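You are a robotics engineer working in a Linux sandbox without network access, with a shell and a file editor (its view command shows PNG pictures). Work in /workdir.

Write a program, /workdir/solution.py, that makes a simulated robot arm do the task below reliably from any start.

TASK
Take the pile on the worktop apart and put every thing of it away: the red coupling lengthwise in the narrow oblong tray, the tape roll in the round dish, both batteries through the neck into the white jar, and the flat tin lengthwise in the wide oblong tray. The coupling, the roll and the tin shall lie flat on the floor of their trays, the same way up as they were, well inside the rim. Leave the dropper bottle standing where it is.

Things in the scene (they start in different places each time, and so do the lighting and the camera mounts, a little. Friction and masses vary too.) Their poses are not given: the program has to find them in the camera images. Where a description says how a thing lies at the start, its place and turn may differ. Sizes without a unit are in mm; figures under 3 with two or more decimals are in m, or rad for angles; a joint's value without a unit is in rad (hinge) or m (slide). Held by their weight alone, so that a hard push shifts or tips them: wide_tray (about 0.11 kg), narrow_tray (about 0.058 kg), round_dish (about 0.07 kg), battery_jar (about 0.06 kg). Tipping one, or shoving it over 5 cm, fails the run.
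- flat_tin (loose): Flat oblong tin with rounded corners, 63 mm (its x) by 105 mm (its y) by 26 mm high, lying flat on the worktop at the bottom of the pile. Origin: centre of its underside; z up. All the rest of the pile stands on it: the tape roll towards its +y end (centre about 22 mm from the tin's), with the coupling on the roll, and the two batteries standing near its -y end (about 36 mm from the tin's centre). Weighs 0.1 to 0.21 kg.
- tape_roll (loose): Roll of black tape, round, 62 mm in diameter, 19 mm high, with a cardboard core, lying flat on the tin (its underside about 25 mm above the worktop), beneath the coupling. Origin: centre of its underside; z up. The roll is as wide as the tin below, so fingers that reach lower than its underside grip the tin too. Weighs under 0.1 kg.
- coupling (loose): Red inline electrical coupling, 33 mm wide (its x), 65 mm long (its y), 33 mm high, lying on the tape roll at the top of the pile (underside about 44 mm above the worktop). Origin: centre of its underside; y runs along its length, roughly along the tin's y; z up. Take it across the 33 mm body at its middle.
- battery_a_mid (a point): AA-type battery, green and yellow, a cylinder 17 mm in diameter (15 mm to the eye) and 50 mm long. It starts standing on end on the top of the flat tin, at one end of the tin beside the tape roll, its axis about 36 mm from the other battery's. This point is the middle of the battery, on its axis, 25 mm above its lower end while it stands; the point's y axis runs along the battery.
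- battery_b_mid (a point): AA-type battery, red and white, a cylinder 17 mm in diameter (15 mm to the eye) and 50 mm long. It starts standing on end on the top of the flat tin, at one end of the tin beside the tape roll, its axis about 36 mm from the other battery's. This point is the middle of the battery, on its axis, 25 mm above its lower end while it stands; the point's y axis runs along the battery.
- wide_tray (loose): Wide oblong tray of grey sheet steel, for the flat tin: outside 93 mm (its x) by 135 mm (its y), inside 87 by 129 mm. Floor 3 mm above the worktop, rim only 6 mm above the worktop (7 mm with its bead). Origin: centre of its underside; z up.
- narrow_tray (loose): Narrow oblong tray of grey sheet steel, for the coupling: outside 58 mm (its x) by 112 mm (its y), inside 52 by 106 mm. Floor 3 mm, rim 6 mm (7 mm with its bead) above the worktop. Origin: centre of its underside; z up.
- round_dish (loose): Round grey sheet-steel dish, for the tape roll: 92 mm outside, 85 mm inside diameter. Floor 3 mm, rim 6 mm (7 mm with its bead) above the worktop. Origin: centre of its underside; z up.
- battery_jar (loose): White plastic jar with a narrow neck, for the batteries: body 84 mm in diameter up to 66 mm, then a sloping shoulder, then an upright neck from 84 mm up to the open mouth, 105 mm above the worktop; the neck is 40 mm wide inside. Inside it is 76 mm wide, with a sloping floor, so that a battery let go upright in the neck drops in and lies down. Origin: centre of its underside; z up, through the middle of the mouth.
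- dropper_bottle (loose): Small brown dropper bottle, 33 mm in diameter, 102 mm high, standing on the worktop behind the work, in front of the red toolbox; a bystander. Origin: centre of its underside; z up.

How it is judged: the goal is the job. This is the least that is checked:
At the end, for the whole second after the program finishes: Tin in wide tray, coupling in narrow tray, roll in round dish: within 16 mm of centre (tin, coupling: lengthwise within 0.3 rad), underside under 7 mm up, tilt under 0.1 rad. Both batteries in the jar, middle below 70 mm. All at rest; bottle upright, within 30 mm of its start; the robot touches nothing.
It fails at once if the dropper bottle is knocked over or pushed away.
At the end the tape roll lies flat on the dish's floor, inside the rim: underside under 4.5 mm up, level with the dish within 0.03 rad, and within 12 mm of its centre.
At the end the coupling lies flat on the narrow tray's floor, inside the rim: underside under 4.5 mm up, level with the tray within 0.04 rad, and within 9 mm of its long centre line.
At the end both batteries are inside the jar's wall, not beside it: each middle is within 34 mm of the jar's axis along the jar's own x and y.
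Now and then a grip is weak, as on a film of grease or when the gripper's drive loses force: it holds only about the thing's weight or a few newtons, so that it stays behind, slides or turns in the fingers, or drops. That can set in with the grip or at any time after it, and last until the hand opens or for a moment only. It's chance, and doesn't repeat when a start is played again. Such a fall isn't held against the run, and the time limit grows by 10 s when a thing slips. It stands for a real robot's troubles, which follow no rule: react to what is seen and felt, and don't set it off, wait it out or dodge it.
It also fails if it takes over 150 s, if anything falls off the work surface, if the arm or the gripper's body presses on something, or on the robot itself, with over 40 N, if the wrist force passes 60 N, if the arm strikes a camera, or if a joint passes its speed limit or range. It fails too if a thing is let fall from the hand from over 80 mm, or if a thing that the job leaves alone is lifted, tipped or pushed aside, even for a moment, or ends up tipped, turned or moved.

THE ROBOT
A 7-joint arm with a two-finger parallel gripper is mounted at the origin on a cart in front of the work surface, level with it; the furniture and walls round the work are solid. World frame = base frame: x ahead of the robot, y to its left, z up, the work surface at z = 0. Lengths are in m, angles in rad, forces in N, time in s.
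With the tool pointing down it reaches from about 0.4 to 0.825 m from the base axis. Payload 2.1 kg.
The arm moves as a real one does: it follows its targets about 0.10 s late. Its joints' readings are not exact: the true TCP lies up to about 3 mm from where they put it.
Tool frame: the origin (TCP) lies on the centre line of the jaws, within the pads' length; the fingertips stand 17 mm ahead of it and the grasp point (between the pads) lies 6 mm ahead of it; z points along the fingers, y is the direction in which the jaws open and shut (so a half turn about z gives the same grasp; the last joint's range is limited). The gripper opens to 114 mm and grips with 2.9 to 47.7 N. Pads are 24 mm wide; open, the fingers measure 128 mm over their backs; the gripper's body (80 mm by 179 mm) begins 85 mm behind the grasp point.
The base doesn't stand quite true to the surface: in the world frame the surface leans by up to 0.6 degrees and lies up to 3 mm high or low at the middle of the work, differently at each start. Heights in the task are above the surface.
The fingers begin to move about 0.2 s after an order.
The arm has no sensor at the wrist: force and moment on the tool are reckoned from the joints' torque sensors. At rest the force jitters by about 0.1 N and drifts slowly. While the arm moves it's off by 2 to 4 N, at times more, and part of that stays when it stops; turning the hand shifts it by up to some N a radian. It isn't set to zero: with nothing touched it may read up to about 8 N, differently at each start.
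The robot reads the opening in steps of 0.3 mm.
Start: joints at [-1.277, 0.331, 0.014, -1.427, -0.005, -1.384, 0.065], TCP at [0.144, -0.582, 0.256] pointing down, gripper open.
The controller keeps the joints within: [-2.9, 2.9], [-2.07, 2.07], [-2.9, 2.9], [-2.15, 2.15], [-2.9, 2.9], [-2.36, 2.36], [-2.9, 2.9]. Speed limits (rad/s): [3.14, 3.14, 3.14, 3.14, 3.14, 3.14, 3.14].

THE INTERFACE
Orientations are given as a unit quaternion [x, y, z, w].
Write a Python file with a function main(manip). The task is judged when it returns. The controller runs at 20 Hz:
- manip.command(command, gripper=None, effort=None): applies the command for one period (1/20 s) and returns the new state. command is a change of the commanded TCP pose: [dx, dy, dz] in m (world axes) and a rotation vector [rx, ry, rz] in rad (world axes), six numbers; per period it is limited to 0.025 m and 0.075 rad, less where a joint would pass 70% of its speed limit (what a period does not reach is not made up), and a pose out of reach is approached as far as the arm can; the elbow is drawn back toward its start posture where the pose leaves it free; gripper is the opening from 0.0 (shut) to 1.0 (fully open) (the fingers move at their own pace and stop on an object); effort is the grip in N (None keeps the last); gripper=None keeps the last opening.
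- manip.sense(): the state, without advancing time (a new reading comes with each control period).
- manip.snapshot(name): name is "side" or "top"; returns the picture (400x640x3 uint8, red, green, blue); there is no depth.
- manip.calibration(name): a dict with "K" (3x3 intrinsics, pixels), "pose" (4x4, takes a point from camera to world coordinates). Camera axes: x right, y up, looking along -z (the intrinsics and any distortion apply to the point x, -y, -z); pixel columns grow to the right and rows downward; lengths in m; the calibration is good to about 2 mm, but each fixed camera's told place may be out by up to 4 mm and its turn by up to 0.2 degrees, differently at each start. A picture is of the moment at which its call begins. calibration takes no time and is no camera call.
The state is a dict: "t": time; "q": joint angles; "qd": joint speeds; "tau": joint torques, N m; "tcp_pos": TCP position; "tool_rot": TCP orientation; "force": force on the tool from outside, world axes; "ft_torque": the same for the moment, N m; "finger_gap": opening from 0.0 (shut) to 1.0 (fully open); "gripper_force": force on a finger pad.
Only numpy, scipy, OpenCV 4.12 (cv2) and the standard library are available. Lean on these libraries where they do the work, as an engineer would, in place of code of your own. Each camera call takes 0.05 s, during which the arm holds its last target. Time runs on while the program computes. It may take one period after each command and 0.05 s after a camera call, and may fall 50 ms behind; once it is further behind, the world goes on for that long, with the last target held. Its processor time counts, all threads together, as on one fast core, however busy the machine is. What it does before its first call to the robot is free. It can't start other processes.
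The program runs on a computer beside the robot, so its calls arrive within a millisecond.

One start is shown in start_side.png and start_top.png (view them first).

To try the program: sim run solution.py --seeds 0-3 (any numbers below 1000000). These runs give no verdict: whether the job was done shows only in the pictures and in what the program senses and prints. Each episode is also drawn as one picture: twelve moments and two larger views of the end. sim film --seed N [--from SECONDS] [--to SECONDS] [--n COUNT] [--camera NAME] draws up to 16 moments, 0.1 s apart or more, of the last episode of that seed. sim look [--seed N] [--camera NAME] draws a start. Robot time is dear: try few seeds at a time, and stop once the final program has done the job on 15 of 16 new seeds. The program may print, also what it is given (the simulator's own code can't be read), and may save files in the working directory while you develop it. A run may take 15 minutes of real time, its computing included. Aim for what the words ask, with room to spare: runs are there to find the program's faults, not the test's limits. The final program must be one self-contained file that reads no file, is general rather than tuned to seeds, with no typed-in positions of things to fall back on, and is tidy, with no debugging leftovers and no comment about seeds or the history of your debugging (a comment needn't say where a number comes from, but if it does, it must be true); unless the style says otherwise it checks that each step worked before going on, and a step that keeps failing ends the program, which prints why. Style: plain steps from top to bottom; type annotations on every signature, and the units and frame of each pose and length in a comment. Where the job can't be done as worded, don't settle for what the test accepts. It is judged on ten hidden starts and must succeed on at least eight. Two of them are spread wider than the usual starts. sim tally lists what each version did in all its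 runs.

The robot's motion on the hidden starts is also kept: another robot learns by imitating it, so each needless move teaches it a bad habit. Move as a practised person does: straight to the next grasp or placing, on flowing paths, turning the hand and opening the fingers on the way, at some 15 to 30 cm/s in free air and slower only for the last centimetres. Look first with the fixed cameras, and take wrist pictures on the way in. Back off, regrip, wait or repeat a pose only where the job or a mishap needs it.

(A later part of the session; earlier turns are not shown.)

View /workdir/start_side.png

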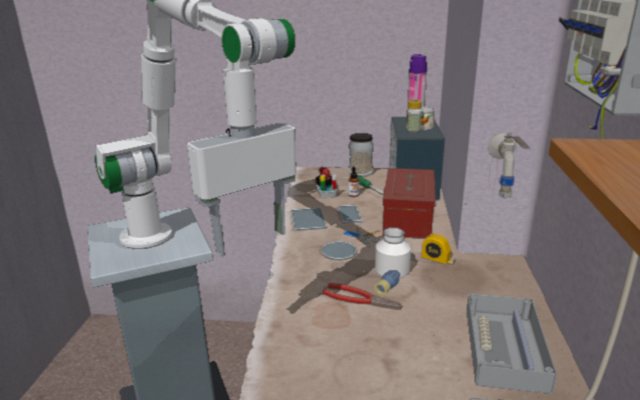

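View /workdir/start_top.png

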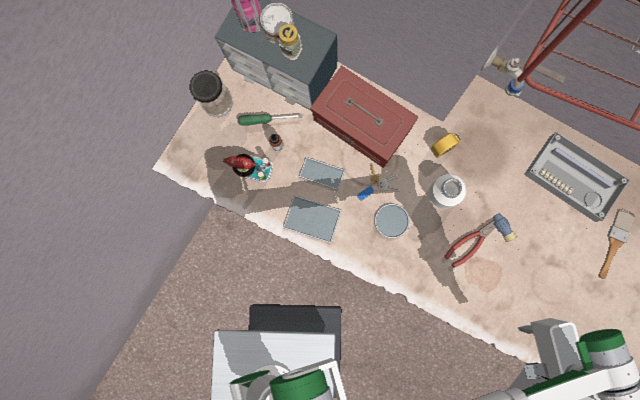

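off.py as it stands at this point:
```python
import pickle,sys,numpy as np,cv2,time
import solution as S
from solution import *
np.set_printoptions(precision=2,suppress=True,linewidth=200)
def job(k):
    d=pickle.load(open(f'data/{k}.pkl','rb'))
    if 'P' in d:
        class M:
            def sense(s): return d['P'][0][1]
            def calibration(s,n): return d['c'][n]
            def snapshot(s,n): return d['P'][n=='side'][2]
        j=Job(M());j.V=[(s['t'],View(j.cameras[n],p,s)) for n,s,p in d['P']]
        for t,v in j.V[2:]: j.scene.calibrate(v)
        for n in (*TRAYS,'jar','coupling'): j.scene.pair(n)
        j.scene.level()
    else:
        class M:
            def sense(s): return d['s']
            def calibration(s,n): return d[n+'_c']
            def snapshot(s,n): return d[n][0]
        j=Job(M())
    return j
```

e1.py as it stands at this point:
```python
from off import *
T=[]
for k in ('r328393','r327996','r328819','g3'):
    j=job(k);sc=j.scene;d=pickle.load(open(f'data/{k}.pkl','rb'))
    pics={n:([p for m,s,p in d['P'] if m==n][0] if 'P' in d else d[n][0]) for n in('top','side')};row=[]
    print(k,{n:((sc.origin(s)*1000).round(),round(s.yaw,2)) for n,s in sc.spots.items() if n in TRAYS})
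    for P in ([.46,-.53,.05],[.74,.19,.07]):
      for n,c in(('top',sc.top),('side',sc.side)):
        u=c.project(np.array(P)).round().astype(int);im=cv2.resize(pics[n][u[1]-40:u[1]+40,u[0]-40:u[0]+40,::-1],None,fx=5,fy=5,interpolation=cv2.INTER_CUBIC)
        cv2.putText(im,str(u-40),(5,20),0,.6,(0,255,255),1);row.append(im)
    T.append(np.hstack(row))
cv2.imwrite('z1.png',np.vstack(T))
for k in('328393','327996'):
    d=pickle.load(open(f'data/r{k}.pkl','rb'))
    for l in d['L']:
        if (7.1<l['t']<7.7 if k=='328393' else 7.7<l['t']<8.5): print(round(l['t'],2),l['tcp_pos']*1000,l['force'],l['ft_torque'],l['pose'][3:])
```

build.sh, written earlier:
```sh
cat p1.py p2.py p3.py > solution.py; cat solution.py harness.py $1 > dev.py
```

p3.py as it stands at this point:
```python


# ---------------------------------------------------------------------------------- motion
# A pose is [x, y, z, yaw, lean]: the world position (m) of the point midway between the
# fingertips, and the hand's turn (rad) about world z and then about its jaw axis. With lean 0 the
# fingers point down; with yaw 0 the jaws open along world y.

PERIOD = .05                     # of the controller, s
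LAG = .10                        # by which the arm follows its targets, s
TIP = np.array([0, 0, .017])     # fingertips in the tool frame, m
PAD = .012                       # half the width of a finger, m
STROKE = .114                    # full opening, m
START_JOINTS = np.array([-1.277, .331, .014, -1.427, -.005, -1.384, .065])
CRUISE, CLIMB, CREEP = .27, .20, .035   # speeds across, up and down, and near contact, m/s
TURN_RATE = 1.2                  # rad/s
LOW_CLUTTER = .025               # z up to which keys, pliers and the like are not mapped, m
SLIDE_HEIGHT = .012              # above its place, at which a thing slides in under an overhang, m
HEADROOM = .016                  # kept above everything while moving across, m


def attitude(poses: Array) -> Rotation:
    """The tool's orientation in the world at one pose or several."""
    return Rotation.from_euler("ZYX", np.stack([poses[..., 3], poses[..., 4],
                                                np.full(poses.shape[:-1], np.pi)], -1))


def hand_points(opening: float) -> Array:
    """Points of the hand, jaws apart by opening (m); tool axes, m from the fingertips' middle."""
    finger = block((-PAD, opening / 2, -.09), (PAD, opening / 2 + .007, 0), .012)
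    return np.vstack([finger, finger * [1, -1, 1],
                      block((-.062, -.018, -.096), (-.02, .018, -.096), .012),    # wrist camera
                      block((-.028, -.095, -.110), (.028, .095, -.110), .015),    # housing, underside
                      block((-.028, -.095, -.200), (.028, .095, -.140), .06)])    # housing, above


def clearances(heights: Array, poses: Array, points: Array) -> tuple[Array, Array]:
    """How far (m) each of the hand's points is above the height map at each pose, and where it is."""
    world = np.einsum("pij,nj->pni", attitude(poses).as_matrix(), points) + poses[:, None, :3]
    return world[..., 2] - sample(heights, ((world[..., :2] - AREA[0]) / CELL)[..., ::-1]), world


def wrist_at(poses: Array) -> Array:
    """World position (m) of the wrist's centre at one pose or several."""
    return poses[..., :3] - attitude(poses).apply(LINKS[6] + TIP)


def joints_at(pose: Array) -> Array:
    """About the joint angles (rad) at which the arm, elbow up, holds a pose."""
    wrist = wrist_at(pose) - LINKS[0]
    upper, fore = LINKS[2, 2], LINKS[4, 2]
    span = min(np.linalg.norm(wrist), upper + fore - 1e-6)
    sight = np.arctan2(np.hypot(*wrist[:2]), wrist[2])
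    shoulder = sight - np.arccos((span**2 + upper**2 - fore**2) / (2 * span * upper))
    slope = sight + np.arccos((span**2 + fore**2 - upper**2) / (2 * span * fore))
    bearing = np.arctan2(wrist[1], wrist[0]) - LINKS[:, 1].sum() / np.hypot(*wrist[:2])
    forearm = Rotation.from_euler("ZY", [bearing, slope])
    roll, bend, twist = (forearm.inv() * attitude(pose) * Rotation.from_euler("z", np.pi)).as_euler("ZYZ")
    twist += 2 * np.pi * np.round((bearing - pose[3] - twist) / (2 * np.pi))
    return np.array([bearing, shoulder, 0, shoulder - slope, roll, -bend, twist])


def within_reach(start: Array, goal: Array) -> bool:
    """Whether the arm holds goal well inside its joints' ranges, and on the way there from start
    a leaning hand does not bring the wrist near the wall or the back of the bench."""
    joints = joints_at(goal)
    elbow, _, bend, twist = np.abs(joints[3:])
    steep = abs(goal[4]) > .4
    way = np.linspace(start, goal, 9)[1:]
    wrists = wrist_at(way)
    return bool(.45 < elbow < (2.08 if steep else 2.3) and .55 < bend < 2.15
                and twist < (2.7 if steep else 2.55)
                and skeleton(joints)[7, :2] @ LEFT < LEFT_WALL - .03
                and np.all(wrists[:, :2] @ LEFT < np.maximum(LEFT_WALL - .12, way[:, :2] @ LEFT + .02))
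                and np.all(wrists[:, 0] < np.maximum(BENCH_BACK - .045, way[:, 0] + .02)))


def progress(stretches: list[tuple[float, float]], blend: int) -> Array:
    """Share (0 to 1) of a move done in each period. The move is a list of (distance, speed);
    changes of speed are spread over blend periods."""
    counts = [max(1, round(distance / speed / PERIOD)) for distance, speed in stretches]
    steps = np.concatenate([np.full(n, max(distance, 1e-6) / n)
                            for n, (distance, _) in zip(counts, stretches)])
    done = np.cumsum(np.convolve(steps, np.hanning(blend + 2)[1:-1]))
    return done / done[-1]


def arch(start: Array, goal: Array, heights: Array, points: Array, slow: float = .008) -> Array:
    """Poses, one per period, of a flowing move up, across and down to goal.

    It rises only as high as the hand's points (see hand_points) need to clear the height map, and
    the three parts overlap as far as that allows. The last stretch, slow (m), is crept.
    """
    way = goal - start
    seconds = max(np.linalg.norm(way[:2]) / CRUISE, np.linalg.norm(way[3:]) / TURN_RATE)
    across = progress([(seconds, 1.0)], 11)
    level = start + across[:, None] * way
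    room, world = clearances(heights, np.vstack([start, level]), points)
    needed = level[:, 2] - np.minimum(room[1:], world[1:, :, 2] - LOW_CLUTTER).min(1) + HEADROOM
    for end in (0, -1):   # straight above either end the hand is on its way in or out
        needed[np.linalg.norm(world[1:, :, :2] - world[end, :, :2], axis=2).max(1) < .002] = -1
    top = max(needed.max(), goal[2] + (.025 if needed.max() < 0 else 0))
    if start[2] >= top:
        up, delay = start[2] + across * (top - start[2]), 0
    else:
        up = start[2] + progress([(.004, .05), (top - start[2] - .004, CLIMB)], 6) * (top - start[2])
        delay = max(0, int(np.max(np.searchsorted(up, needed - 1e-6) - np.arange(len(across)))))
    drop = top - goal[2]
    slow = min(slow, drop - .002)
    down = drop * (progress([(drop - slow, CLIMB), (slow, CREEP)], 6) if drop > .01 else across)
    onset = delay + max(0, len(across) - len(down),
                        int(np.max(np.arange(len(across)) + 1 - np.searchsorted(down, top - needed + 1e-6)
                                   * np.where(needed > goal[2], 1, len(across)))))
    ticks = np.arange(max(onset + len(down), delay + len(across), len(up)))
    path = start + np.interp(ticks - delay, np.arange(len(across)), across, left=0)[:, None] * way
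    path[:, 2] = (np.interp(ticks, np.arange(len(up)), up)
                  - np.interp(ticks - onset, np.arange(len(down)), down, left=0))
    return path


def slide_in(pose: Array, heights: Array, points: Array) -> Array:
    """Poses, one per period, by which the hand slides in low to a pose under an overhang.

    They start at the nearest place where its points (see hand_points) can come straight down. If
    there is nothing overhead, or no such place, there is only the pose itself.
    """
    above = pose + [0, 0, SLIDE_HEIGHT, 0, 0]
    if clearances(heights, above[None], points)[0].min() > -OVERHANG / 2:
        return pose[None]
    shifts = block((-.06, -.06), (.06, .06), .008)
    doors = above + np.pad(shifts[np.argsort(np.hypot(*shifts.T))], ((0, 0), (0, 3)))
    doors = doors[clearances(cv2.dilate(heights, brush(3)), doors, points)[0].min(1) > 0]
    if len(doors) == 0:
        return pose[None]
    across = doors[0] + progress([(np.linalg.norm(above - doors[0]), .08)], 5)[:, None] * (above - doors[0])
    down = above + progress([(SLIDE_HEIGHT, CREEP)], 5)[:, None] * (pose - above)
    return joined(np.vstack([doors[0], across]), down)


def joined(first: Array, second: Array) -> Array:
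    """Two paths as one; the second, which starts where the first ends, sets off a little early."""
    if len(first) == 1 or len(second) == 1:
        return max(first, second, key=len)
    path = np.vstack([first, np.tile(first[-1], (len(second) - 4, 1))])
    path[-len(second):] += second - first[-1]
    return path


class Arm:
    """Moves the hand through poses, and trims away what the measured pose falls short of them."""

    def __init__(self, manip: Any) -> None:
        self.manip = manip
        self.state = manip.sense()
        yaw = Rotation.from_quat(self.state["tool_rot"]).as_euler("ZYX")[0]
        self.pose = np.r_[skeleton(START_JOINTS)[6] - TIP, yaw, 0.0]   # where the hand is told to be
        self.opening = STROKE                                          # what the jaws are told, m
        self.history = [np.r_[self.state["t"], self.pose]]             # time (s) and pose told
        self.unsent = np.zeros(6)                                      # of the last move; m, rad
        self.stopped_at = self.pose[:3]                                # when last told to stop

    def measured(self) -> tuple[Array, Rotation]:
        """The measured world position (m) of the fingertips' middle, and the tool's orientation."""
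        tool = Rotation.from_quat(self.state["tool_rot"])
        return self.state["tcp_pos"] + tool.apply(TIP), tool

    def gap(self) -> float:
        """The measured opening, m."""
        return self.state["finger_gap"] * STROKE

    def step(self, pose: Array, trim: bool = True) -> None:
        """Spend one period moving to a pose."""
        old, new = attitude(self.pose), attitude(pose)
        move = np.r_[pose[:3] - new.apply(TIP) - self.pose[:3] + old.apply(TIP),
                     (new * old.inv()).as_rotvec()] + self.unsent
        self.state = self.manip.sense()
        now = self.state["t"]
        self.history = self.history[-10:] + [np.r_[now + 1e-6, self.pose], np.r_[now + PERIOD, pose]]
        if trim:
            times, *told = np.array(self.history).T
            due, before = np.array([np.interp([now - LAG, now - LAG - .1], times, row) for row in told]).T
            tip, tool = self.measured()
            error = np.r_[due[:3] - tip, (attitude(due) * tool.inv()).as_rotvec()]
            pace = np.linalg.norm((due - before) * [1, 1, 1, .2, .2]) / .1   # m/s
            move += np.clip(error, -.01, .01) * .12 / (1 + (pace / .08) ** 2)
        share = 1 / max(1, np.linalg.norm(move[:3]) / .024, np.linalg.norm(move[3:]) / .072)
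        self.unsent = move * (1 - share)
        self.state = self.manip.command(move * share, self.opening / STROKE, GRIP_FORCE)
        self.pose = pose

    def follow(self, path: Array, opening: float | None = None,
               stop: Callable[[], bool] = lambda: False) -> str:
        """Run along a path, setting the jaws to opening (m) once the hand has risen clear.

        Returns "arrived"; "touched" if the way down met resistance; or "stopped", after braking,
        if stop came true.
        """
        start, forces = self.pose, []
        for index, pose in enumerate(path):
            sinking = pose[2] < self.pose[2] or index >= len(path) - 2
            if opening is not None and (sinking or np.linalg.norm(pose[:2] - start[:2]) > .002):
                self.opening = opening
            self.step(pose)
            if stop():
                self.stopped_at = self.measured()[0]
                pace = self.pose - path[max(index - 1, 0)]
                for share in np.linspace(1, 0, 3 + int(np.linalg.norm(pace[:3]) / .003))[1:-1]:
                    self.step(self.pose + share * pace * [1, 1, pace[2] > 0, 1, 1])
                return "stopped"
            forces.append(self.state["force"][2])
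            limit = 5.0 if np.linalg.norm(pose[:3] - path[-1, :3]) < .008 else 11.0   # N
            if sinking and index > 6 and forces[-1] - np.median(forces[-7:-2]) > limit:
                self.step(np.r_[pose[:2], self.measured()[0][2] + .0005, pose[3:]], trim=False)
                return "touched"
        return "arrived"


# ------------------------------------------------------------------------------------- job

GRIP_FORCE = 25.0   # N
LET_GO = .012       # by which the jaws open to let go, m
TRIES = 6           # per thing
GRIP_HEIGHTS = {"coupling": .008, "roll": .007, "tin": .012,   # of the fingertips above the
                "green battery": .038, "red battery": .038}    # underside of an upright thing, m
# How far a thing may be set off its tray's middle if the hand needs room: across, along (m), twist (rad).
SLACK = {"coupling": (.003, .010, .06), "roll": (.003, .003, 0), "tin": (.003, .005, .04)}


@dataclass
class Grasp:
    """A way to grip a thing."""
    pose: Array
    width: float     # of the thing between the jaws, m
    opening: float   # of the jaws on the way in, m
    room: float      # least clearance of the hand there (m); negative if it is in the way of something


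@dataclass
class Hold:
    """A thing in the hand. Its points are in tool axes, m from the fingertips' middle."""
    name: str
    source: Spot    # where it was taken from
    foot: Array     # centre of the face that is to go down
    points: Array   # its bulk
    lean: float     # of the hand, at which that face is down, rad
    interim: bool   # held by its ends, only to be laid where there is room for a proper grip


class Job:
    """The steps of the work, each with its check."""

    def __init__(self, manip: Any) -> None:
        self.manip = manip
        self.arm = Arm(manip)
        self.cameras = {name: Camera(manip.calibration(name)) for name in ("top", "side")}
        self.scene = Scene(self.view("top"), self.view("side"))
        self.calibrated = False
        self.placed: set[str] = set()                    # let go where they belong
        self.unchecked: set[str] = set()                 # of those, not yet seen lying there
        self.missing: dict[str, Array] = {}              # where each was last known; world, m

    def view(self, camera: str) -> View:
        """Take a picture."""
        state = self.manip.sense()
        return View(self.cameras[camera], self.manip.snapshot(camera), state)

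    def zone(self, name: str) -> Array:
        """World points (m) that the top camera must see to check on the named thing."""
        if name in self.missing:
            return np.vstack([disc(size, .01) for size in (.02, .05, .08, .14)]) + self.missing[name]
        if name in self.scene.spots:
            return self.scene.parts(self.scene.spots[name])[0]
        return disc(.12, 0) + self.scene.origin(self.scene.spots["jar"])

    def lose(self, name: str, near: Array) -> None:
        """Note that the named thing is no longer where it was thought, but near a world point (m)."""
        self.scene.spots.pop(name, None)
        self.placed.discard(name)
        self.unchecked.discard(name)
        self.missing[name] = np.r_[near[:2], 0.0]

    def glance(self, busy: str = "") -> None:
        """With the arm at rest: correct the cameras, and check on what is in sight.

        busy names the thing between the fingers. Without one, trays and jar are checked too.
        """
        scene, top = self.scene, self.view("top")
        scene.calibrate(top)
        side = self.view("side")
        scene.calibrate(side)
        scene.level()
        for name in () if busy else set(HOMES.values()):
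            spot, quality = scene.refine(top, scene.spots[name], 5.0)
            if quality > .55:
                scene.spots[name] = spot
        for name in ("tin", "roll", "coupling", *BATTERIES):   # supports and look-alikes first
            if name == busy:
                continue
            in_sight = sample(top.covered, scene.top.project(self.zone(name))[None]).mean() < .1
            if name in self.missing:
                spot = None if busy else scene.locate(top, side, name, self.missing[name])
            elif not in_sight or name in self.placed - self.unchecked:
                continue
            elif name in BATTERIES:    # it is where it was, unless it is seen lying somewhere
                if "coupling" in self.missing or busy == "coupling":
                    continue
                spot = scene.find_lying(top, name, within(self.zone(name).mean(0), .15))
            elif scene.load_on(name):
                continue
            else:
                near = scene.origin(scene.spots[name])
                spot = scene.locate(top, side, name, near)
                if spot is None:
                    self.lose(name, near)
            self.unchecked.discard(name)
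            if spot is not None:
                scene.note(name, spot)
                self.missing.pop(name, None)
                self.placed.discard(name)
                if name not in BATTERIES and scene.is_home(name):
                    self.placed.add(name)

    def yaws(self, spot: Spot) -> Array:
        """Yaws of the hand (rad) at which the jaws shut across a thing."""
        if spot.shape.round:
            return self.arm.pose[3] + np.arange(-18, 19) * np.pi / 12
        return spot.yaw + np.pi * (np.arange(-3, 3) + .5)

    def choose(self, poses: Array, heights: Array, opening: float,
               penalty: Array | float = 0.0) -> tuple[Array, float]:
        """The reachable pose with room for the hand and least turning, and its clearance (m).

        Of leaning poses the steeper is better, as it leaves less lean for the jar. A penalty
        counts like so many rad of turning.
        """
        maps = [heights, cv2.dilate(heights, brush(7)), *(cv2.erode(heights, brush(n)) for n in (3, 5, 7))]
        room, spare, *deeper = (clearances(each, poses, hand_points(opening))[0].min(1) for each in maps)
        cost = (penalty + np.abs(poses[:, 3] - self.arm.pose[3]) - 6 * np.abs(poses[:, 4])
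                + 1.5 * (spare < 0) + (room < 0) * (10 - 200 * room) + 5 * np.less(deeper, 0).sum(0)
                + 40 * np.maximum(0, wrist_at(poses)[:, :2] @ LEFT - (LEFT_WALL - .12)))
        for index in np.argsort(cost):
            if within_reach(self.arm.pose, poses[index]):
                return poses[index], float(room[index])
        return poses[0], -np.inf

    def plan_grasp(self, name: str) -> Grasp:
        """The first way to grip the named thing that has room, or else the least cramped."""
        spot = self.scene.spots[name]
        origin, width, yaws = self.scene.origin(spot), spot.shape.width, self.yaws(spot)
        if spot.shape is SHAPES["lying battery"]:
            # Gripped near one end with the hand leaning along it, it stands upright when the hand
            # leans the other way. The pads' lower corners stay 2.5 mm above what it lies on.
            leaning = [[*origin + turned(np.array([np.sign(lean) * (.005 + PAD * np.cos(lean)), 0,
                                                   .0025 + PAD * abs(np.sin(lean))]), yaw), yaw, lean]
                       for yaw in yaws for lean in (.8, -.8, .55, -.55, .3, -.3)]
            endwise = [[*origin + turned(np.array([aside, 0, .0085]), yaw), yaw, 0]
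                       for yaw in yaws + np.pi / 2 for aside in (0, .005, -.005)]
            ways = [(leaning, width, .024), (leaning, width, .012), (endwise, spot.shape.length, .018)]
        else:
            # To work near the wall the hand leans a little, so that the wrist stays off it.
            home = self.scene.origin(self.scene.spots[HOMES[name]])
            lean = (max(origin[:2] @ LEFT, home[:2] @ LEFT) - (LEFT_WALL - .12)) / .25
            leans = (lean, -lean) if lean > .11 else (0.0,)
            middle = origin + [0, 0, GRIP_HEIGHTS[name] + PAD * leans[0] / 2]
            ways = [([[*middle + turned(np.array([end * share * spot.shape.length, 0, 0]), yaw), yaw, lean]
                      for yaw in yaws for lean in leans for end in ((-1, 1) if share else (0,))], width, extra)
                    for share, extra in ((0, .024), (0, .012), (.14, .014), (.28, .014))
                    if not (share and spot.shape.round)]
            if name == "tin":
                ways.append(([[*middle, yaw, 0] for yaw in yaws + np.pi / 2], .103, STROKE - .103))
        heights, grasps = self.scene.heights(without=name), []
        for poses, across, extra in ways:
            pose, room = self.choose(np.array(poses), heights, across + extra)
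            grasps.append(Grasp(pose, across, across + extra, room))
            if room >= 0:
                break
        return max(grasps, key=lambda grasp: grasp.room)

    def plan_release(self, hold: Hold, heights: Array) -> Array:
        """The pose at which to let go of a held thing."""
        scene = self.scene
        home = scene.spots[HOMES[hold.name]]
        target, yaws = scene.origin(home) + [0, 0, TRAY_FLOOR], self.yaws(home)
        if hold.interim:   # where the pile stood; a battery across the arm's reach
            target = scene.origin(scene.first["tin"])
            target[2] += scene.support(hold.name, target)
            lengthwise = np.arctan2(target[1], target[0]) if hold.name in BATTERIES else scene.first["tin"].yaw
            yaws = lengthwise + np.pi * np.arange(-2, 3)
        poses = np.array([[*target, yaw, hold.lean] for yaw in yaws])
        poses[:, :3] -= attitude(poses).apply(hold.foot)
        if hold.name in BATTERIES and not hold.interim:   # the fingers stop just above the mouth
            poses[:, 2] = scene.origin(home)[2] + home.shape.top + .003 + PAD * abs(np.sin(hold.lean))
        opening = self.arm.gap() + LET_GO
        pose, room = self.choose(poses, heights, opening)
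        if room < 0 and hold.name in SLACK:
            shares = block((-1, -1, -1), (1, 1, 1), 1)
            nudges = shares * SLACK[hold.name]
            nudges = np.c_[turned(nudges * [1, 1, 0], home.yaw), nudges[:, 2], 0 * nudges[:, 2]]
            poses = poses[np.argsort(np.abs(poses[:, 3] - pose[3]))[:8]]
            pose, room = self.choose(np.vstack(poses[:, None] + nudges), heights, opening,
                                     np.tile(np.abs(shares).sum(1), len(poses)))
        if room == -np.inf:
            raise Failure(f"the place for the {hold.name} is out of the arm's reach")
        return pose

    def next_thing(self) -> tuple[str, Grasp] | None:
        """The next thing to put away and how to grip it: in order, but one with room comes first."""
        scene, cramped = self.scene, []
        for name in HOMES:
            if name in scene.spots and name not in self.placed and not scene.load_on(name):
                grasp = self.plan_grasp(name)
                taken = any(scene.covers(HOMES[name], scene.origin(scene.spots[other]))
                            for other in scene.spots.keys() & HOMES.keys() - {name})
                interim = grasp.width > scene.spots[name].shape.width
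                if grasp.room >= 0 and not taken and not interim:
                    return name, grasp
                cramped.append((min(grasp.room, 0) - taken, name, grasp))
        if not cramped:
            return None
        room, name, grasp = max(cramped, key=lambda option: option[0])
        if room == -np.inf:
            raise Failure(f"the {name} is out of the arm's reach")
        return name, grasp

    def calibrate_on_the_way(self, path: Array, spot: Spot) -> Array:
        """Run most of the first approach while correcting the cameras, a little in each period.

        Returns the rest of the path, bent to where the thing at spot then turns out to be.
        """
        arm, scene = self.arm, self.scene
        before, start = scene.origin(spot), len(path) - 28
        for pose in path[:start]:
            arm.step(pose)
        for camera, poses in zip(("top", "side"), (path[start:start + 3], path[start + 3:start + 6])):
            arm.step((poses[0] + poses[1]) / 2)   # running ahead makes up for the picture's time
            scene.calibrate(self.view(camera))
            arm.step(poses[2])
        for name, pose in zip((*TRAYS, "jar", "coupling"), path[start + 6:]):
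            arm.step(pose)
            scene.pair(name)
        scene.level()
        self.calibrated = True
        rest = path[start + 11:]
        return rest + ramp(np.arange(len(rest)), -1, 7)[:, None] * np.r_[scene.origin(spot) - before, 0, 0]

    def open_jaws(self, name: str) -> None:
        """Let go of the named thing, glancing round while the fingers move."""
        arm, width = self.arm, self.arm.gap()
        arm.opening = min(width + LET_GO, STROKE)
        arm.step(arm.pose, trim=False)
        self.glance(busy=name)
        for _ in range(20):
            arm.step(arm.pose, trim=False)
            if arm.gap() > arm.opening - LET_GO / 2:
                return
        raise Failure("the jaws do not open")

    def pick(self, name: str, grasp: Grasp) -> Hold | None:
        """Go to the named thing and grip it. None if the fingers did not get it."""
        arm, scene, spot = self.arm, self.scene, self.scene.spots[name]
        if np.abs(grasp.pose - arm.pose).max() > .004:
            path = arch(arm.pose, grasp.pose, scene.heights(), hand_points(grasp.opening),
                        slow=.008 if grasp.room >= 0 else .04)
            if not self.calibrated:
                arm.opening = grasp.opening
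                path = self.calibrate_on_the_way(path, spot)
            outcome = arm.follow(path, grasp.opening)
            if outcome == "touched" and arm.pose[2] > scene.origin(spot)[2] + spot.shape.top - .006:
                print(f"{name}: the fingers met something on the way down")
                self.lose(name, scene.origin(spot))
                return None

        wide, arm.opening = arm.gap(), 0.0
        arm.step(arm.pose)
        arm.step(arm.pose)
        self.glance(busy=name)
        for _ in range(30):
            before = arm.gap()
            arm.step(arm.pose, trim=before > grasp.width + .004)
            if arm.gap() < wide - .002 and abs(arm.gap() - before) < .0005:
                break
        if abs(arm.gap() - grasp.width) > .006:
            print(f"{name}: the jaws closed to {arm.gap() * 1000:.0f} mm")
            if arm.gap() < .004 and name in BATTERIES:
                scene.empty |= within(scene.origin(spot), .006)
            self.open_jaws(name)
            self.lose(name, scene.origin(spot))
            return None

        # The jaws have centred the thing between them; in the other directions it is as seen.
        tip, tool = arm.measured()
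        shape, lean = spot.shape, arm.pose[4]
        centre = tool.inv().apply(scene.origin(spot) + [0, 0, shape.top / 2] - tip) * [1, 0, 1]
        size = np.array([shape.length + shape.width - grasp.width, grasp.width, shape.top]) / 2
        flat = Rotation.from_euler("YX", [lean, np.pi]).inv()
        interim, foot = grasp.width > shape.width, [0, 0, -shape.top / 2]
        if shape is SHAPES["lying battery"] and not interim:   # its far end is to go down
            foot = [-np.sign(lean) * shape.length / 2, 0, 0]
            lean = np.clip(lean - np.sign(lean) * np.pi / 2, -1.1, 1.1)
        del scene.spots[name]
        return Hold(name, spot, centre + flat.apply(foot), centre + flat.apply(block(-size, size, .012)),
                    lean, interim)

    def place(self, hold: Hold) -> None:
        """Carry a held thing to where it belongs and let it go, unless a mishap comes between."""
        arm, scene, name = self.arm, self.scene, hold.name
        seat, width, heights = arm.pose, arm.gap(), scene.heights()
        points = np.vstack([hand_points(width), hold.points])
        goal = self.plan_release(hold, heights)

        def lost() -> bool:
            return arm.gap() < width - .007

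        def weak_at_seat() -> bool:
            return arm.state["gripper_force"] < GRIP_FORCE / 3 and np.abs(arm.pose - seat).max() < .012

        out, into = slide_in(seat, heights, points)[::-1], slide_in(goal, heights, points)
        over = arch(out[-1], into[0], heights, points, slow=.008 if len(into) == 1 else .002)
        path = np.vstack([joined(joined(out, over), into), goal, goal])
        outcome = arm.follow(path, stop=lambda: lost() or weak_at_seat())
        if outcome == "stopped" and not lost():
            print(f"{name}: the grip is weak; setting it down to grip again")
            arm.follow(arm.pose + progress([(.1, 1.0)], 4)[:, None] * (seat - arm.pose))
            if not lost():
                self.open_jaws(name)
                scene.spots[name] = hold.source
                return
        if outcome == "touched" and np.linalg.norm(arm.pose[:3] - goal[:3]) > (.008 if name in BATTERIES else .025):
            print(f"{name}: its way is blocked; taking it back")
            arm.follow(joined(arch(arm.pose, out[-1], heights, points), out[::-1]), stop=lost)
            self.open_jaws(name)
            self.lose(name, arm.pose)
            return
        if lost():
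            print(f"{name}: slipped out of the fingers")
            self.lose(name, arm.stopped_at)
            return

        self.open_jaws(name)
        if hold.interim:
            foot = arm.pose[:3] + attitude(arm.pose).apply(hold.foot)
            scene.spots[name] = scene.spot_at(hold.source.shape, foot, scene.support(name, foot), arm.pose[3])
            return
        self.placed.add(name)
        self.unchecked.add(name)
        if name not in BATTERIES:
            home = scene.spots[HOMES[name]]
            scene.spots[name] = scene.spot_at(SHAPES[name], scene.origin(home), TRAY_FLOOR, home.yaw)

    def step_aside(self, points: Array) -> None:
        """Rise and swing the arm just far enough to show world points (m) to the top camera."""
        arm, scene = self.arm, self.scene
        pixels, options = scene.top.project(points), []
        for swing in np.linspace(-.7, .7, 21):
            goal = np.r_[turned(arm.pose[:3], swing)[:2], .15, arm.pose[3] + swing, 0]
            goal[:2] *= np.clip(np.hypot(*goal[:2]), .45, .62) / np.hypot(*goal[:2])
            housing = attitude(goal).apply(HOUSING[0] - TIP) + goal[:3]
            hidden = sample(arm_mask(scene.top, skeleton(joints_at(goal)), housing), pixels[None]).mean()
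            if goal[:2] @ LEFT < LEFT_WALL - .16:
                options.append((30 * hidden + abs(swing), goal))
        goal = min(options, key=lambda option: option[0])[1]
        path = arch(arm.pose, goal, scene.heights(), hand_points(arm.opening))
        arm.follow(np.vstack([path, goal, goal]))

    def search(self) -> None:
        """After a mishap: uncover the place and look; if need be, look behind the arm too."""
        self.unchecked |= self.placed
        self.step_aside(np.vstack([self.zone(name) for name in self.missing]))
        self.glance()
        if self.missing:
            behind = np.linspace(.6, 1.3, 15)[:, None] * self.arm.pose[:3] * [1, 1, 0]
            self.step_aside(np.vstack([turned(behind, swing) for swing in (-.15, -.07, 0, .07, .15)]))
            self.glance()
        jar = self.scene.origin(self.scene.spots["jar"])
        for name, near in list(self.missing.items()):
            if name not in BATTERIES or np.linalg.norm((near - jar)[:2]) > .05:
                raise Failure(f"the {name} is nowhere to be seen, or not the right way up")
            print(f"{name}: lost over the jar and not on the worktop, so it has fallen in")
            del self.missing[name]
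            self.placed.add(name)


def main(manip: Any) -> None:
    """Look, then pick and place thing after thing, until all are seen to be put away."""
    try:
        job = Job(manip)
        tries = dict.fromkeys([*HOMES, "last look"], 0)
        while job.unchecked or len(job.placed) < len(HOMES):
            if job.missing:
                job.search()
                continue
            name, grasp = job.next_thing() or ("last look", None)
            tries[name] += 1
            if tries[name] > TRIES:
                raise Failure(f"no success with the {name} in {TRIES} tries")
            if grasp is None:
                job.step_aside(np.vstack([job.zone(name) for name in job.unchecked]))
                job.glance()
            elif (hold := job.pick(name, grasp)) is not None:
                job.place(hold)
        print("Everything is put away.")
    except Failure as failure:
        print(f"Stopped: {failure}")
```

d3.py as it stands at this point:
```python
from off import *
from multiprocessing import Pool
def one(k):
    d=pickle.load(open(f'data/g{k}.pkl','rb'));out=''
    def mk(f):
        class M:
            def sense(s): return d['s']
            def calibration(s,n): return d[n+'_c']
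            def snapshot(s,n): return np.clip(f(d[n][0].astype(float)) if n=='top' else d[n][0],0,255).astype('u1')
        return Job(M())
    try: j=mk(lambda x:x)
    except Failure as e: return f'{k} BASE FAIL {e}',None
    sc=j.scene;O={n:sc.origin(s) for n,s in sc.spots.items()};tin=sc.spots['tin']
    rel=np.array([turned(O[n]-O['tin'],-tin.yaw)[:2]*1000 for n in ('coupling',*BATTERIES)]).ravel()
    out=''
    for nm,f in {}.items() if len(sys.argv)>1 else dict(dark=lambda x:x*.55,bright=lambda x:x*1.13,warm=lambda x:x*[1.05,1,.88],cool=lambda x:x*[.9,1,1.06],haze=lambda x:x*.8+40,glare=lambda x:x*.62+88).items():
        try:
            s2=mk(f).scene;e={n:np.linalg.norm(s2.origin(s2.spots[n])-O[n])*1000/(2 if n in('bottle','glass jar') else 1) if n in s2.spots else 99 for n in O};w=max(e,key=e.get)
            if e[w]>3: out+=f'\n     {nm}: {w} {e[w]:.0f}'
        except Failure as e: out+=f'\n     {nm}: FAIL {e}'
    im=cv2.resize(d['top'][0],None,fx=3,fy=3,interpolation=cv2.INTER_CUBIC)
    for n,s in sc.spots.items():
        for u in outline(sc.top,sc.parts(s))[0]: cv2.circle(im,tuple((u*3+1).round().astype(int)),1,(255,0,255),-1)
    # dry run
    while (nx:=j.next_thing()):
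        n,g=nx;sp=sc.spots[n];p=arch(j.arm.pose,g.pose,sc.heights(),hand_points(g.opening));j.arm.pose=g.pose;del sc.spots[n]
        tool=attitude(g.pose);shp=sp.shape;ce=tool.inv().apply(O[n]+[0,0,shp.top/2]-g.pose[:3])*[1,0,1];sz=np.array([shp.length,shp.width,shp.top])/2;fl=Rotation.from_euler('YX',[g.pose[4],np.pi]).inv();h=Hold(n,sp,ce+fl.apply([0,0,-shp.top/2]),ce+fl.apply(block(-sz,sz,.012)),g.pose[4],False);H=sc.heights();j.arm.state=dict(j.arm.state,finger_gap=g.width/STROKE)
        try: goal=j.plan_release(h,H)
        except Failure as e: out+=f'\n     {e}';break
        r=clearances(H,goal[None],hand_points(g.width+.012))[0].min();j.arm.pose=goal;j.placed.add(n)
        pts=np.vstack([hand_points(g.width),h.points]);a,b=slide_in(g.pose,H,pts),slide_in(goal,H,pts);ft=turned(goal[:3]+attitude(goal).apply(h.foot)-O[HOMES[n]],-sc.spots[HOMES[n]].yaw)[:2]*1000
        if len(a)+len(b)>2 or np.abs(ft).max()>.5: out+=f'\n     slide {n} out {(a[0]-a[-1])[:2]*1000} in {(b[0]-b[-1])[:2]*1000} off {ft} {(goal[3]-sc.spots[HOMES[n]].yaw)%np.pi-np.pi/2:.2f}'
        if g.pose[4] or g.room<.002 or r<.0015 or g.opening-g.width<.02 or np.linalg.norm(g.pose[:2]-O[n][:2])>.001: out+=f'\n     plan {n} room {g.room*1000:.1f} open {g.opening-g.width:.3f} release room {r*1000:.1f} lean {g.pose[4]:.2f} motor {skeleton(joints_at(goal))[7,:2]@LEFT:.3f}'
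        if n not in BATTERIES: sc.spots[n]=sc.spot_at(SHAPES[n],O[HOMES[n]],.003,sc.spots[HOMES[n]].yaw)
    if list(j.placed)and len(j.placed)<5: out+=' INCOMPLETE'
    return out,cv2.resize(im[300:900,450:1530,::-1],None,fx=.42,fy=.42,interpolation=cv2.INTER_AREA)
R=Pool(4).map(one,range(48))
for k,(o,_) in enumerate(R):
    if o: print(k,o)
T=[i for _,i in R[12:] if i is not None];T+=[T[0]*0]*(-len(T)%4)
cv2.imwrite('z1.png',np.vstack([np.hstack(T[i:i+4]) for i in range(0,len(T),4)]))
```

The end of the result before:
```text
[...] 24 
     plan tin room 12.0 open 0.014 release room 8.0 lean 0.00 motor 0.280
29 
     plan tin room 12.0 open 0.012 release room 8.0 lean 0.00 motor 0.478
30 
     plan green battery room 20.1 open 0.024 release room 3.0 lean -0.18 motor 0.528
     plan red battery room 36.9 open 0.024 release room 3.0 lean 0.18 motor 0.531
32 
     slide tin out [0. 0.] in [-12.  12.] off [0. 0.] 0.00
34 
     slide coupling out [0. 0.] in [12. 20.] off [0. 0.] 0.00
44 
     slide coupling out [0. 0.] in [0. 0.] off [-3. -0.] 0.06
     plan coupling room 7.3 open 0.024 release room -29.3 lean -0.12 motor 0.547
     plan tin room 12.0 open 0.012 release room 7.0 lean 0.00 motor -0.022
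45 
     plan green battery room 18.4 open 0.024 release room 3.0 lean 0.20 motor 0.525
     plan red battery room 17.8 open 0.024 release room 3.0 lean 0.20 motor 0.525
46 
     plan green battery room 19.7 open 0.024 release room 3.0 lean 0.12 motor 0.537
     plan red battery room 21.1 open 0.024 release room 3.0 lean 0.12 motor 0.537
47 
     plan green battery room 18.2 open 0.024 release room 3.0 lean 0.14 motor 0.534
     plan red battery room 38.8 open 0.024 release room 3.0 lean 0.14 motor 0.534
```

```bash
cd /workdir && python - <<'E'
def rep(s,a,b):
    assert s.count(a)==1,(a,s.count(a));return s.replace(a,b)
s=open('p3.py').read()
s=rep(s,'def slide_in(pose: Array, heights: Array, points: Array)','def slide_in(pose: Array, heights: Array, overhang: Array, points: Array)')
s=rep(s,'''    there is nothing overhead, or no such place, there is only the pose itself.
''','''    there is nothing overhead, or no such place, there is only the pose itself. overhang is the part
    of the height map that has room beneath it.
''')
s=rep(s,'if clearances(heights, above[None], points)[0].min() > -OVERHANG / 2:','if clearances(overhang, above[None], points)[0].min() > 0:')
s=rep(s,'''        out, into = slide_in(seat, heights, points)[::-1], slide_in(goal, heights, points)
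''','''        overhang = np.where(heights > scene.heights(without="hose fitting"), heights, -1)
        out, into = slide_in(seat, heights, overhang, points)[::-1], slide_in(goal, heights, overhang, points)
''')
s=rep(s,'''np.where(heights > scene.heights(without="hose fitting"), heights, -1)''','''heights * (heights > scene.heights(without="hose fitting")) - .01''')
open('p3.py','w').write(s)
s=open('d3.py').read()
s=rep(s,"a,b=slide_in(g.pose,H,pts),slide_in(goal,H,pts)","OV=H*(H>sc.heights(without='hose fitting'))-.01;a,b=slide_in(g.pose,H,OV,pts),slide_in(goal,H,OV,pts)")
open('d3.py','w').write(s)
E
sh build.sh; python d3.py q | grep -B1 slide;  for s in 105 132 104; do sim run dev.py --seeds $s | cut -c1-300; done
```

```text
5 
     slide tin out [0. 0.] in [-4. 12.] off [0. 0.] 0.00
7 
     slide roll out [0. 0.] in [-4. 20.] off [0. 0.] 0.00
16 
     slide tin out [0. 0.] in [-20.  28.] off [0. 0.] 0.00
17 
     slide coupling out [0. 0.] in [-4. 44.] off [-3. 10.] -0.06
--
32 
     slide tin out [0. 0.] in [-12.  12.] off [0. 0.] 0.00
34 
     slide coupling out [0. 0.] in [12. 20.] off [0. 0.] 0.00
44 
     slide coupling out [0. 0.] in [0. 0.] off [-3. -0.] 0.06
seed 105: ran (35.6 s, 0.35 s of it while the program computed)
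  peaks (forces smoothed over 0.04 s; joint_speed as a share of its limit): {'wrist_N': 17.64, 'joint_speed': 0.4}
  printed:
    9.0 place coupling True dz 2.7
        seen coupling True [-2.2 13. ] -0.07
    14.9 place green battery True dz 70.6
    19.5 place red battery True dz 69.4
      19.9 touched above goal 77.1
    roll: the fingers met something on the way down
    19.9 pick roll False room 6.9 gap 56.0 [-136.7    0. ]
        seen coupling True [-2.3 12.8] -0.06
      21.1 searched {'tin': (array([603.8,  41.3,   0.6]), np.float64(0.48)), 'roll': (array([594.3,  59.8,  25.5]), np.float64(0.0))}
    26.8 place roll True dz 1.9
        seen roll True [-1.1  1.7] 
    32.4 place tin True dz 2.6
        seen tin True [ 0.2 -0.7] -0.00
    Everything is put away.
    log 328393 cam [array([-0.7, -0.8,  1.3]), array([-0.9,  0.6,  1. ])] [13, 13]
seed 105 drawn, picture: /workdir/pics/film_80_105.png
1 run
seed 132: ran (31.59 s, 0.29 s of it while the program computed)
  peaks (forces smoothed over 0.04 s; joint_speed as a share of its limit): {'wrist_N': 19.04, 'joint_speed': 0.4}
  printed:
    4.0 pick coupling True room 7.3 gap 33.0 [-106.3   -6.7]
      8.1 touched above goal 19.8
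    8.4 place coupling True dz 22.2
        seen coupling True [ 1.2 -5.1] 0.04
    13.6 place green battery True dz 71.7
    18.3 place red battery True dz 70.4
    23.1 place roll True dz 2.6
        seen roll True [-0.2 -1.3] 
    28.7 place tin True dz 2.6
        seen tin True [1.4 1.4] 0.01
    Everything is put away.
    log 327996 cam [array([-0.6,  3.3,  1.3]), array([ 3.6, -3.3, -1.2])] [12, 12]
seed 132 drawn, picture: /workdir/pics/film_81_132.png
1 run
seed 104: ran (33.27 s, 0.37 s of it while the program computed)
  peaks (forces smoothed over 0.04 s; joint_speed as a share of its limit): {'wrist_N': 2.33, 'joint_speed': 0.43}
  printed:
    8.0 place coupling True dz 2.4
        seen coupling True [-2.2  2.6] -0.01
    13.3 place green battery True dz 70.8
    17.3 place red battery True dz 70.3
      19.7 stopped above goal 36.0
    roll: the grip is weak; setting it down to grip again
    20.2 place roll False dz 27.8
    23.0 place roll True dz 3.1
        seen roll True [ 2.3 -0.1] 
    30.6 place tin True dz 1.3
        seen tin True [0.3 0.6] 0.03
    Everything is put away.
    log 318310 cam [array([2.8, 0.6, 3.6]), array([ 2.8, -1.6,  0.6])] [14, 14]
    weak force at [19.5] 9
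seed 104 drawn, picture: /workdir/pics/film_82_104.png
1 run
```

```bash
cd /workdir && cat > e1.py <<'E'
from off import *
for k,a,b in(('328393',19.1,20.1),('327996',7.7,8.6)):
    d=pickle.load(open(f'data/r{k}.pkl','rb'))
    for l in d['L']:
        if a<l['t']<b: print(round(l['t'],2),l['tcp_pos']*1000,l['force'],l['ft_torque'],l['pose'][:3]*1000,l['pose'][3:],round(l['finger_gap']*114,1))
T=[]
for k,t in(('327996',8.1),('328393',19.2)):
    j=job('r'+k);d=pickle.load(open(f'data/r{k}.pkl','rb'));row=[];print({n:(j.scene.origin(s)*1000).round() for n,s in j.scene.spots.items()})
    for n in('top','side'):
        _,s,p=[x for x in d['P'] if x[0]==n and x[1]['t']>t][0];u=j.cameras[n].project(s['tcp_pos']+[0,0,.05]).astype(int)
        row.append(cv2.resize(p[u[1]-60:u[1]+60,u[0]-60:u[0]+60,::-1],None,fx=6,fy=6,interpolation=cv2.INTER_CUBIC))
    T.append(np.hstack(row))
cv2.imwrite('z1.png',np.vstack(T))
E
python e1.py
```

View /workdir/z1.png

```text
19.15 [443.3  -98.34 126.35] [ 3.24 -2.22  1.9 ] [0.14 0.9  0.67] [443.01 -99.01 109.17] [-2.39  0.  ] 16.1
19.2 [443.23 -98.46 126.09] [ 3.57 -2.35  1.72] [0.19 0.88 0.75] [443.01 -99.01 109.17] [-2.39  0.  ] 16.1
19.25 [443.12 -98.67 125.96] [ 4.18 -2.2   1.89] [0.17 0.97 0.75] [443.01 -99.01 109.17] [-2.39  0.  ] 16.1
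19.4 [442.87 -99.04 125.76] [ 5.28 -2.13  1.64] [0.15 1.04 0.74] [443.01 -99.01 109.17] [-2.39  0.  ] 16.1
19.45 [442.83 -99.11 125.74] [ 5.06 -2.34  2.03] [0.16 1.08 0.81] [443.01 -99.01 109.17] [-2.39  0.  ] 19.0
19.5 [442.82 -99.14 125.73] [ 4.89 -2.29  2.1 ] [0.17 1.07 0.81] [443.01 -99.01 109.17] [-2.39  0.  ] 24.1
19.55 [442.83 -99.15 125.73] [ 4.73 -2.48  2.4 ] [0.18 1.07 0.82] [443.01 -99.01 109.17] [-2.39  0.  ] 26.7
19.6 [442.81 -99.14 125.69] [ 4.37 -2.75  2.23] [0.23 1.02 0.88] [443.12 -98.9  109.16] [-2.39  0.  ] 27.6
19.65 [442.79 -99.15 125.55] [ 3.9  -2.97  1.83] [0.26 0.86 0.88] [443.62 -98.38 109.1 ] [-2.39  0.  ] 27.9
19.7 [442.71 -99.14 125.09] [ 4.15 -3.23  2.25] [0.25 0.97 0.93] [444.9  -97.02 108.96] [-2.39  0.  ] 28.1
19.75 [443.16 -99.13 124.6 ] [ 4.76 -3.19  4.67] [0.01 1.15 0.83] [447.37 -94.43 108.68] [-2.39  0.  ] 31.0
19.8 [445.12 -99.34 124.66] [ 3.41 -1.16  4.37] [-0.16  1.12  0.45] [451.3  -90.3  108.24] [-2.39  0.  ] 36.5
19.85 [448.65 -97.   124.99] [ 0.85 -5.79 11.  ] [0.04 1.51 1.03] [456.8  -84.5  107.63] [-2.39  0.  ] 42.8
19.9 [455.75 -91.08 126.09] [ 0.8  -5.69 13.9 ] [0.03 1.5  0.92] [463.77 -77.17 106.85] [-2.39  0.  ] 49.4
19.95 [464.04 -83.58 126.74] [-0.31 -6.01 18.67] [0.22 1.56 1.02] [471.92 -68.59 105.94] [-2.39  0.  ] 56.0
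20.0 [469.87 -76.24 128.09] [ 2.27 -4.23 14.75] [0.45 1.59 1.09] [471.92 -68.59 109.59] [-2.39  0.  ] 62.9
20.05 [472.67 -69.48 128.41] [ 3.98 -3.25 11.57] [0.35 1.66 0.96] [471.88 -68.73 109.7 ] [-2.39  0.  ] 69.8
7.74 [650.86 203.9   84.73] [ 2.31 -2.02  1.26] [-0.22 -0.31 -0.12] [650.82 211.91  65.39] [ 1.9  -0.12] 33.0
7.79 [651.94 207.08  82.  ] [ 1.69 -3.38  1.02] [-0.23 -0.23 -0.31] [651.24 213.12  60.43] [ 1.91 -0.12] 33.0
7.84 [653.02 209.86  76.75] [ 1.69 -2.17 -0.69] [-0.12 -0.1  -0.16] [651.46 213.75  52.79] [ 1.92 -0.12] 33.0
7.89 [653.84 212.24  69.78] [ 3.26 -2.38  0.12] [-0.18 -0.21 -0.1 ] [651.54 214.    43.42] [ 1.93 -0.12] 33.0
7.94 [655.02 213.95  61.15] [ 2.3  -2.98  2.21] [-0.3  -0.44 -0.26] [651.56 214.05  33.96] [ 1.93 -0.12] 33.0
7.99 [655.22 213.93  51.84] [ 2.56 -1.14  0.18] [-0.18 -0.31 -0.01] [651.56 214.05  25.95] [ 1.93 -0.12] 33.0
8.04 [657.74 212.26  46.8 ] [ 2.3  -3.65  7.16] [-0.36 -0.21 -0.14] [651.56 214.05  20.2 ] [ 1.93 -0.12] 33.0
8.09 [661.16 213.09  45.69] [-2.38 -1.75 21.3 ] [ 0.34 -1.35 -0.2 ] [651.56 214.05  16.7 ] [ 1.93 -0.12] 33.0
8.14 [660.63 212.78  46.02] [ 5.81 -2.43  7.4 ] [-0.05 -1.18 -0.2 ] [651.56 214.05  30.4 ] [ 1.93 -0.12] 33.0
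8.29 [656.48 212.38  46.8 ] [ 3.06 -2.07  4.9 ] [ 0.06 -0.62 -0.17] [651.56 214.05  30.4 ] [ 1.93 -0.12] 33.0
8.34 [656.4  212.38  46.84] [ 2.89 -1.47  5.56] [ 0.16 -0.55 -0.09] [651.56 214.05  30.4 ] [ 1.93 -0.12] 35.9
8.39 [656.37 212.42  46.86] [ 3.65 -1.45  5.53] [ 0.12 -0.59 -0.07] [651.56 214.05  30.4 ] [ 1.93 -0.12] 41.1
8.44 [656.35 212.38  46.86] [ 3.87 -1.52  5.15] [ 0.12 -0.58 -0.1 ] [651.56 214.05  30.4 ] [ 1.93 -0.12] 43.6
8.49 [656.12 212.34  46.91] [ 4.27 -1.69  4.94] [ 0.13 -0.58 -0.07] [651.56 214.05  30.51] [ 1.93 -0.12] 44.5
8.54 [655.58 212.29  47.  ] [ 3.94 -2.07  5.05] [ 0.06 -0.62 -0.14] [651.56 214.05  30.97] [ 1.93 -0.12] 44.8
8.59 [654.28 212.01  47.28] [ 4.19 -2.42  2.09] [ 0.05 -0.35 -0.14] [651.56 214.05  32.39] [ 1.93 -0.12] 45.1
{'coupling': array([548., -81.,  47.]), 'roll': array([551., -84.,  27.]), 'wide tray': array([ 551., -442.,    3.]), 'narrow tray': array([650., 217.,   2.]), 'dish': array([627.,  63.,   2.]), 'jar': array([ 355., -250.,    3.]), 'green battery': array([ 510., -130.,   28.]), 'red battery': array([ 542., -145.,   28.]), 'tin': array([ 542., -104.,    3.]), 'bottle': array([ 621., -103.,    2.]), 'glass jar': array([771., 183.,   2.]), 'hose fitting': array([ 438., -577.,   61.])}
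{'coupling': array([592.,  66.,  45.]), 'roll': array([594.,  60.,  26.]), 'wide tray': array([614., 203.,   1.]), 'narrow tray': array([ 459., -548.,    3.]), 'dish': array([ 505., -407.,    2.]), 'jar': array([443., -99.,   2.]), 'green battery': array([603.,   2.,  26.]), 'red battery': array([636.,  18.,  26.]), 'tin': array([604.,  41.,   1.]), 'bottle': array([585., -91.,   1.]), 'glass jar': array([771., 180.,   1.]), 'hose fitting': array([ 437., -577.,   61.])}
```

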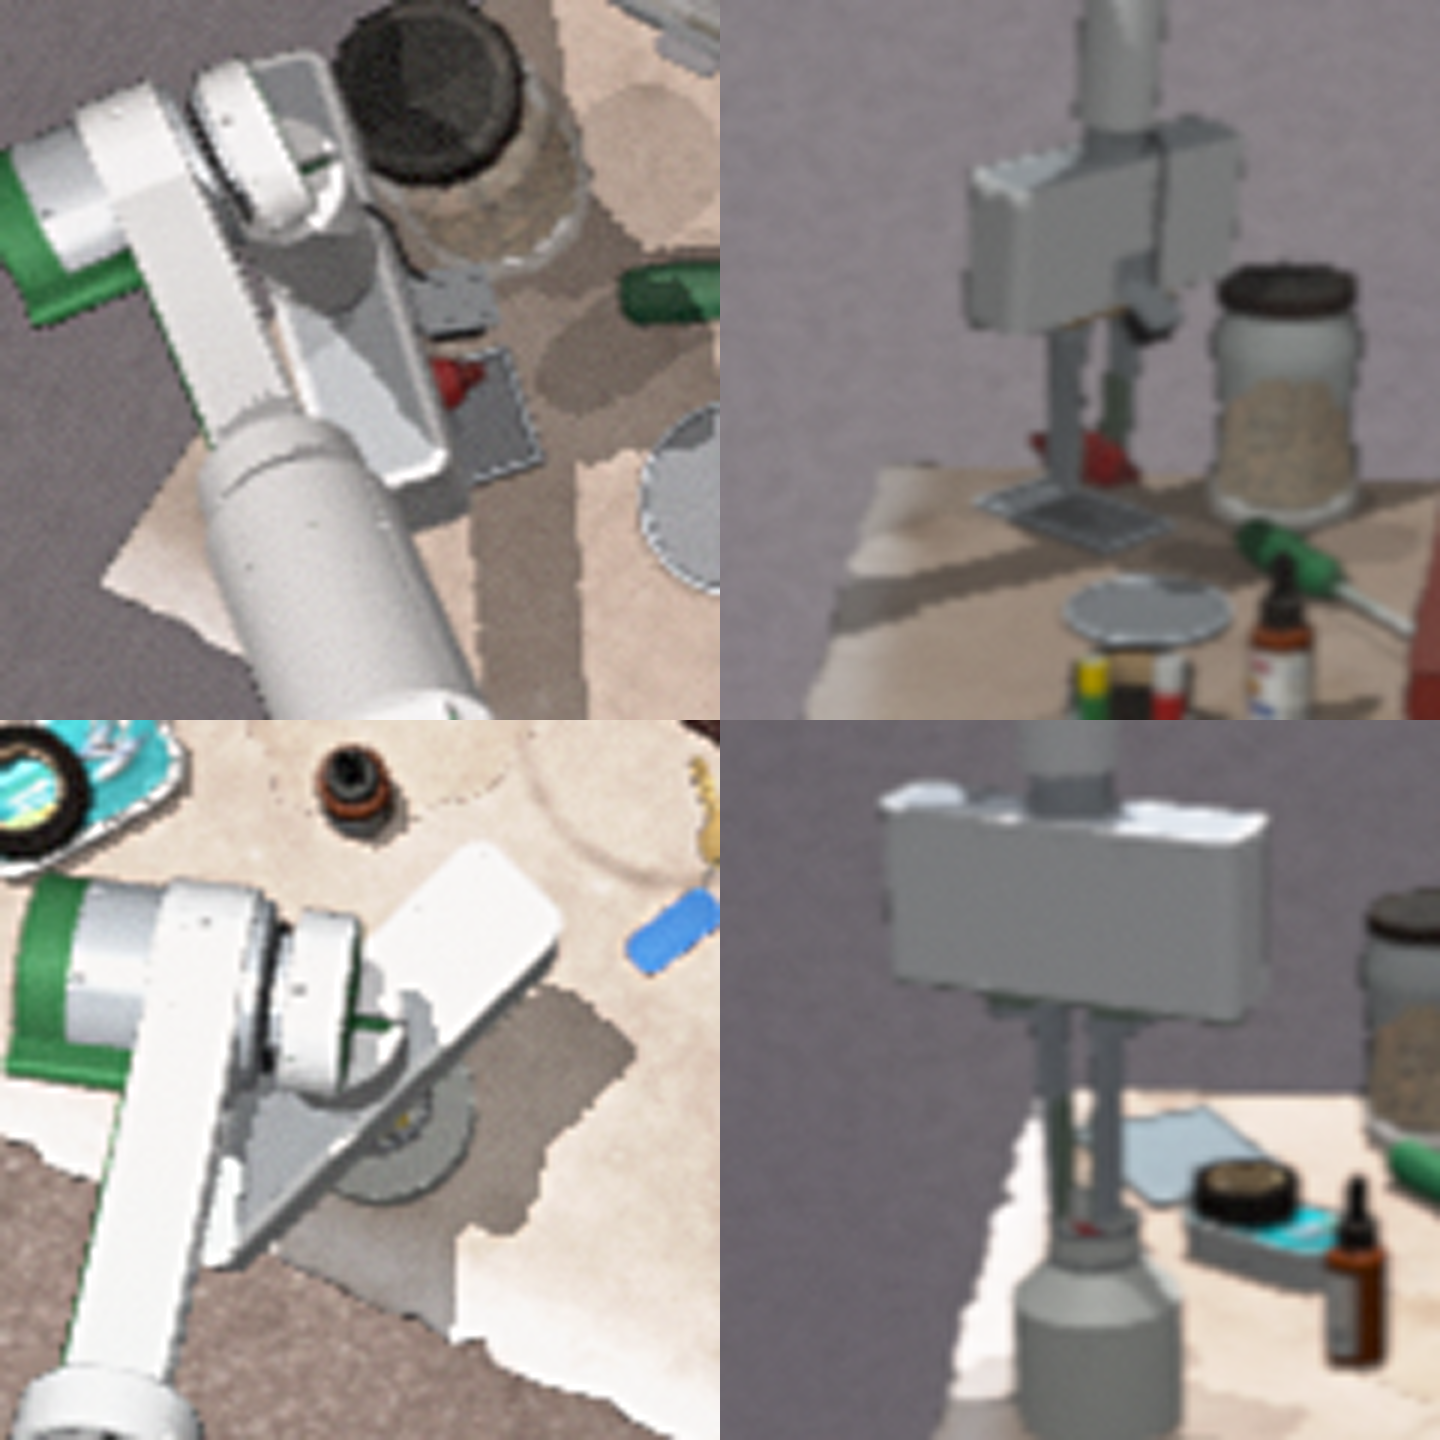

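```bash
cd /workdir && python - <<'E'
def rep(s,a,b):
    assert s.count(a)==1,(a,s.count(a));return s.replace(a,b)
s=open('p3.py').read()
s=rep(s,'(room < 0) * (10 - 200 * room) + 5 * np.less(deeper, 0).sum(0)','(room < 0) * (10 - 200 * np.maximum(room, -.02))\n                + 5 * np.less(deeper, 0).sum(0)')
s=rep(s,'"coupling": (.003, .010, .06)','"coupling": (.003, .008, .06)')
s=rep(s,'''            path = arch(arm.pose, grasp.pose, scene.heights(), hand_points(grasp.opening),
                        slow=.008 if grasp.room >= 0 else .04)
            if not self.calibrated:
                arm.opening = grasp.opening
''','''            if not self.calibrated:
                arm.opening = grasp.opening
            swept = np.vstack([hand_points(opening) for opening in np.linspace(arm.opening, grasp.opening, 3)])
            path = arch(arm.pose, grasp.pose, scene.heights(), swept, slow=.008 if grasp.room >= 0 else .04)
            if not self.calibrated:
''')
open('p3.py','w').write(s)
E
sh build.sh; python d3.py q | grep -A2 -E '^(17|44|24|29) '; cat > e5.py <<'E'
from off import *
j=job('r327996');sc=j.scene;n='coupling';g=j.plan_grasp(n);sp=sc.spots.pop(n);j.arm.pose=g.pose;j.arm.state=dict(j.arm.state,finger_gap=g.width/STROKE)
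h=Hold(n,sp,np.array([0,0,.008]),np.zeros((1,3)),g.pose[4],False);t=time.time();goal=j.plan_release(h,sc.heights());print(time.time()-t,goal*1000,sc.origin(sc.spots['narrow tray'])*1000,sc.spots['narrow tray'].yaw)
W=attitude(goal).apply(block((-.025,-.09,-.116),(.025,.09,-.116),.003))+goal[:3];print(np.linalg.norm((W-sc.origin(sc.spots['glass jar']))[:,:2],axis=1).min(),(W[:,:2]@LEFT).max(),skeleton(joints_at(goal))[7,:2]@LEFT)
E
python e5.py
```

```text
17 
     slide coupling out [0. 0.] in [36. 20.] off [0. 8.] 0.00
     plan coupling room 8.0 open 0.024 release room -83.0 lean 0.00 motor -0.148
--
24 
     plan tin room 12.0 open 0.014 release room 8.0 lean 0.00 motor 0.280
29 
     plan tin room 12.0 open 0.012 release room 8.0 lean 0.00 motor 0.478
30 
--
44 
     slide coupling out [0. 0.] in [0. 0.] off [-3.  8.] 0.00
     plan coupling room 7.3 open 0.024 release room -155.6 lean -0.12 motor 0.550
0.02002549171447754 [ 647.23  223.39   12.89 1986.   -130.54] [649.65 216.87   1.96] 0.35519908169872416
0.046873761481906896 0.5954126581339958 0.5540180223442893
```

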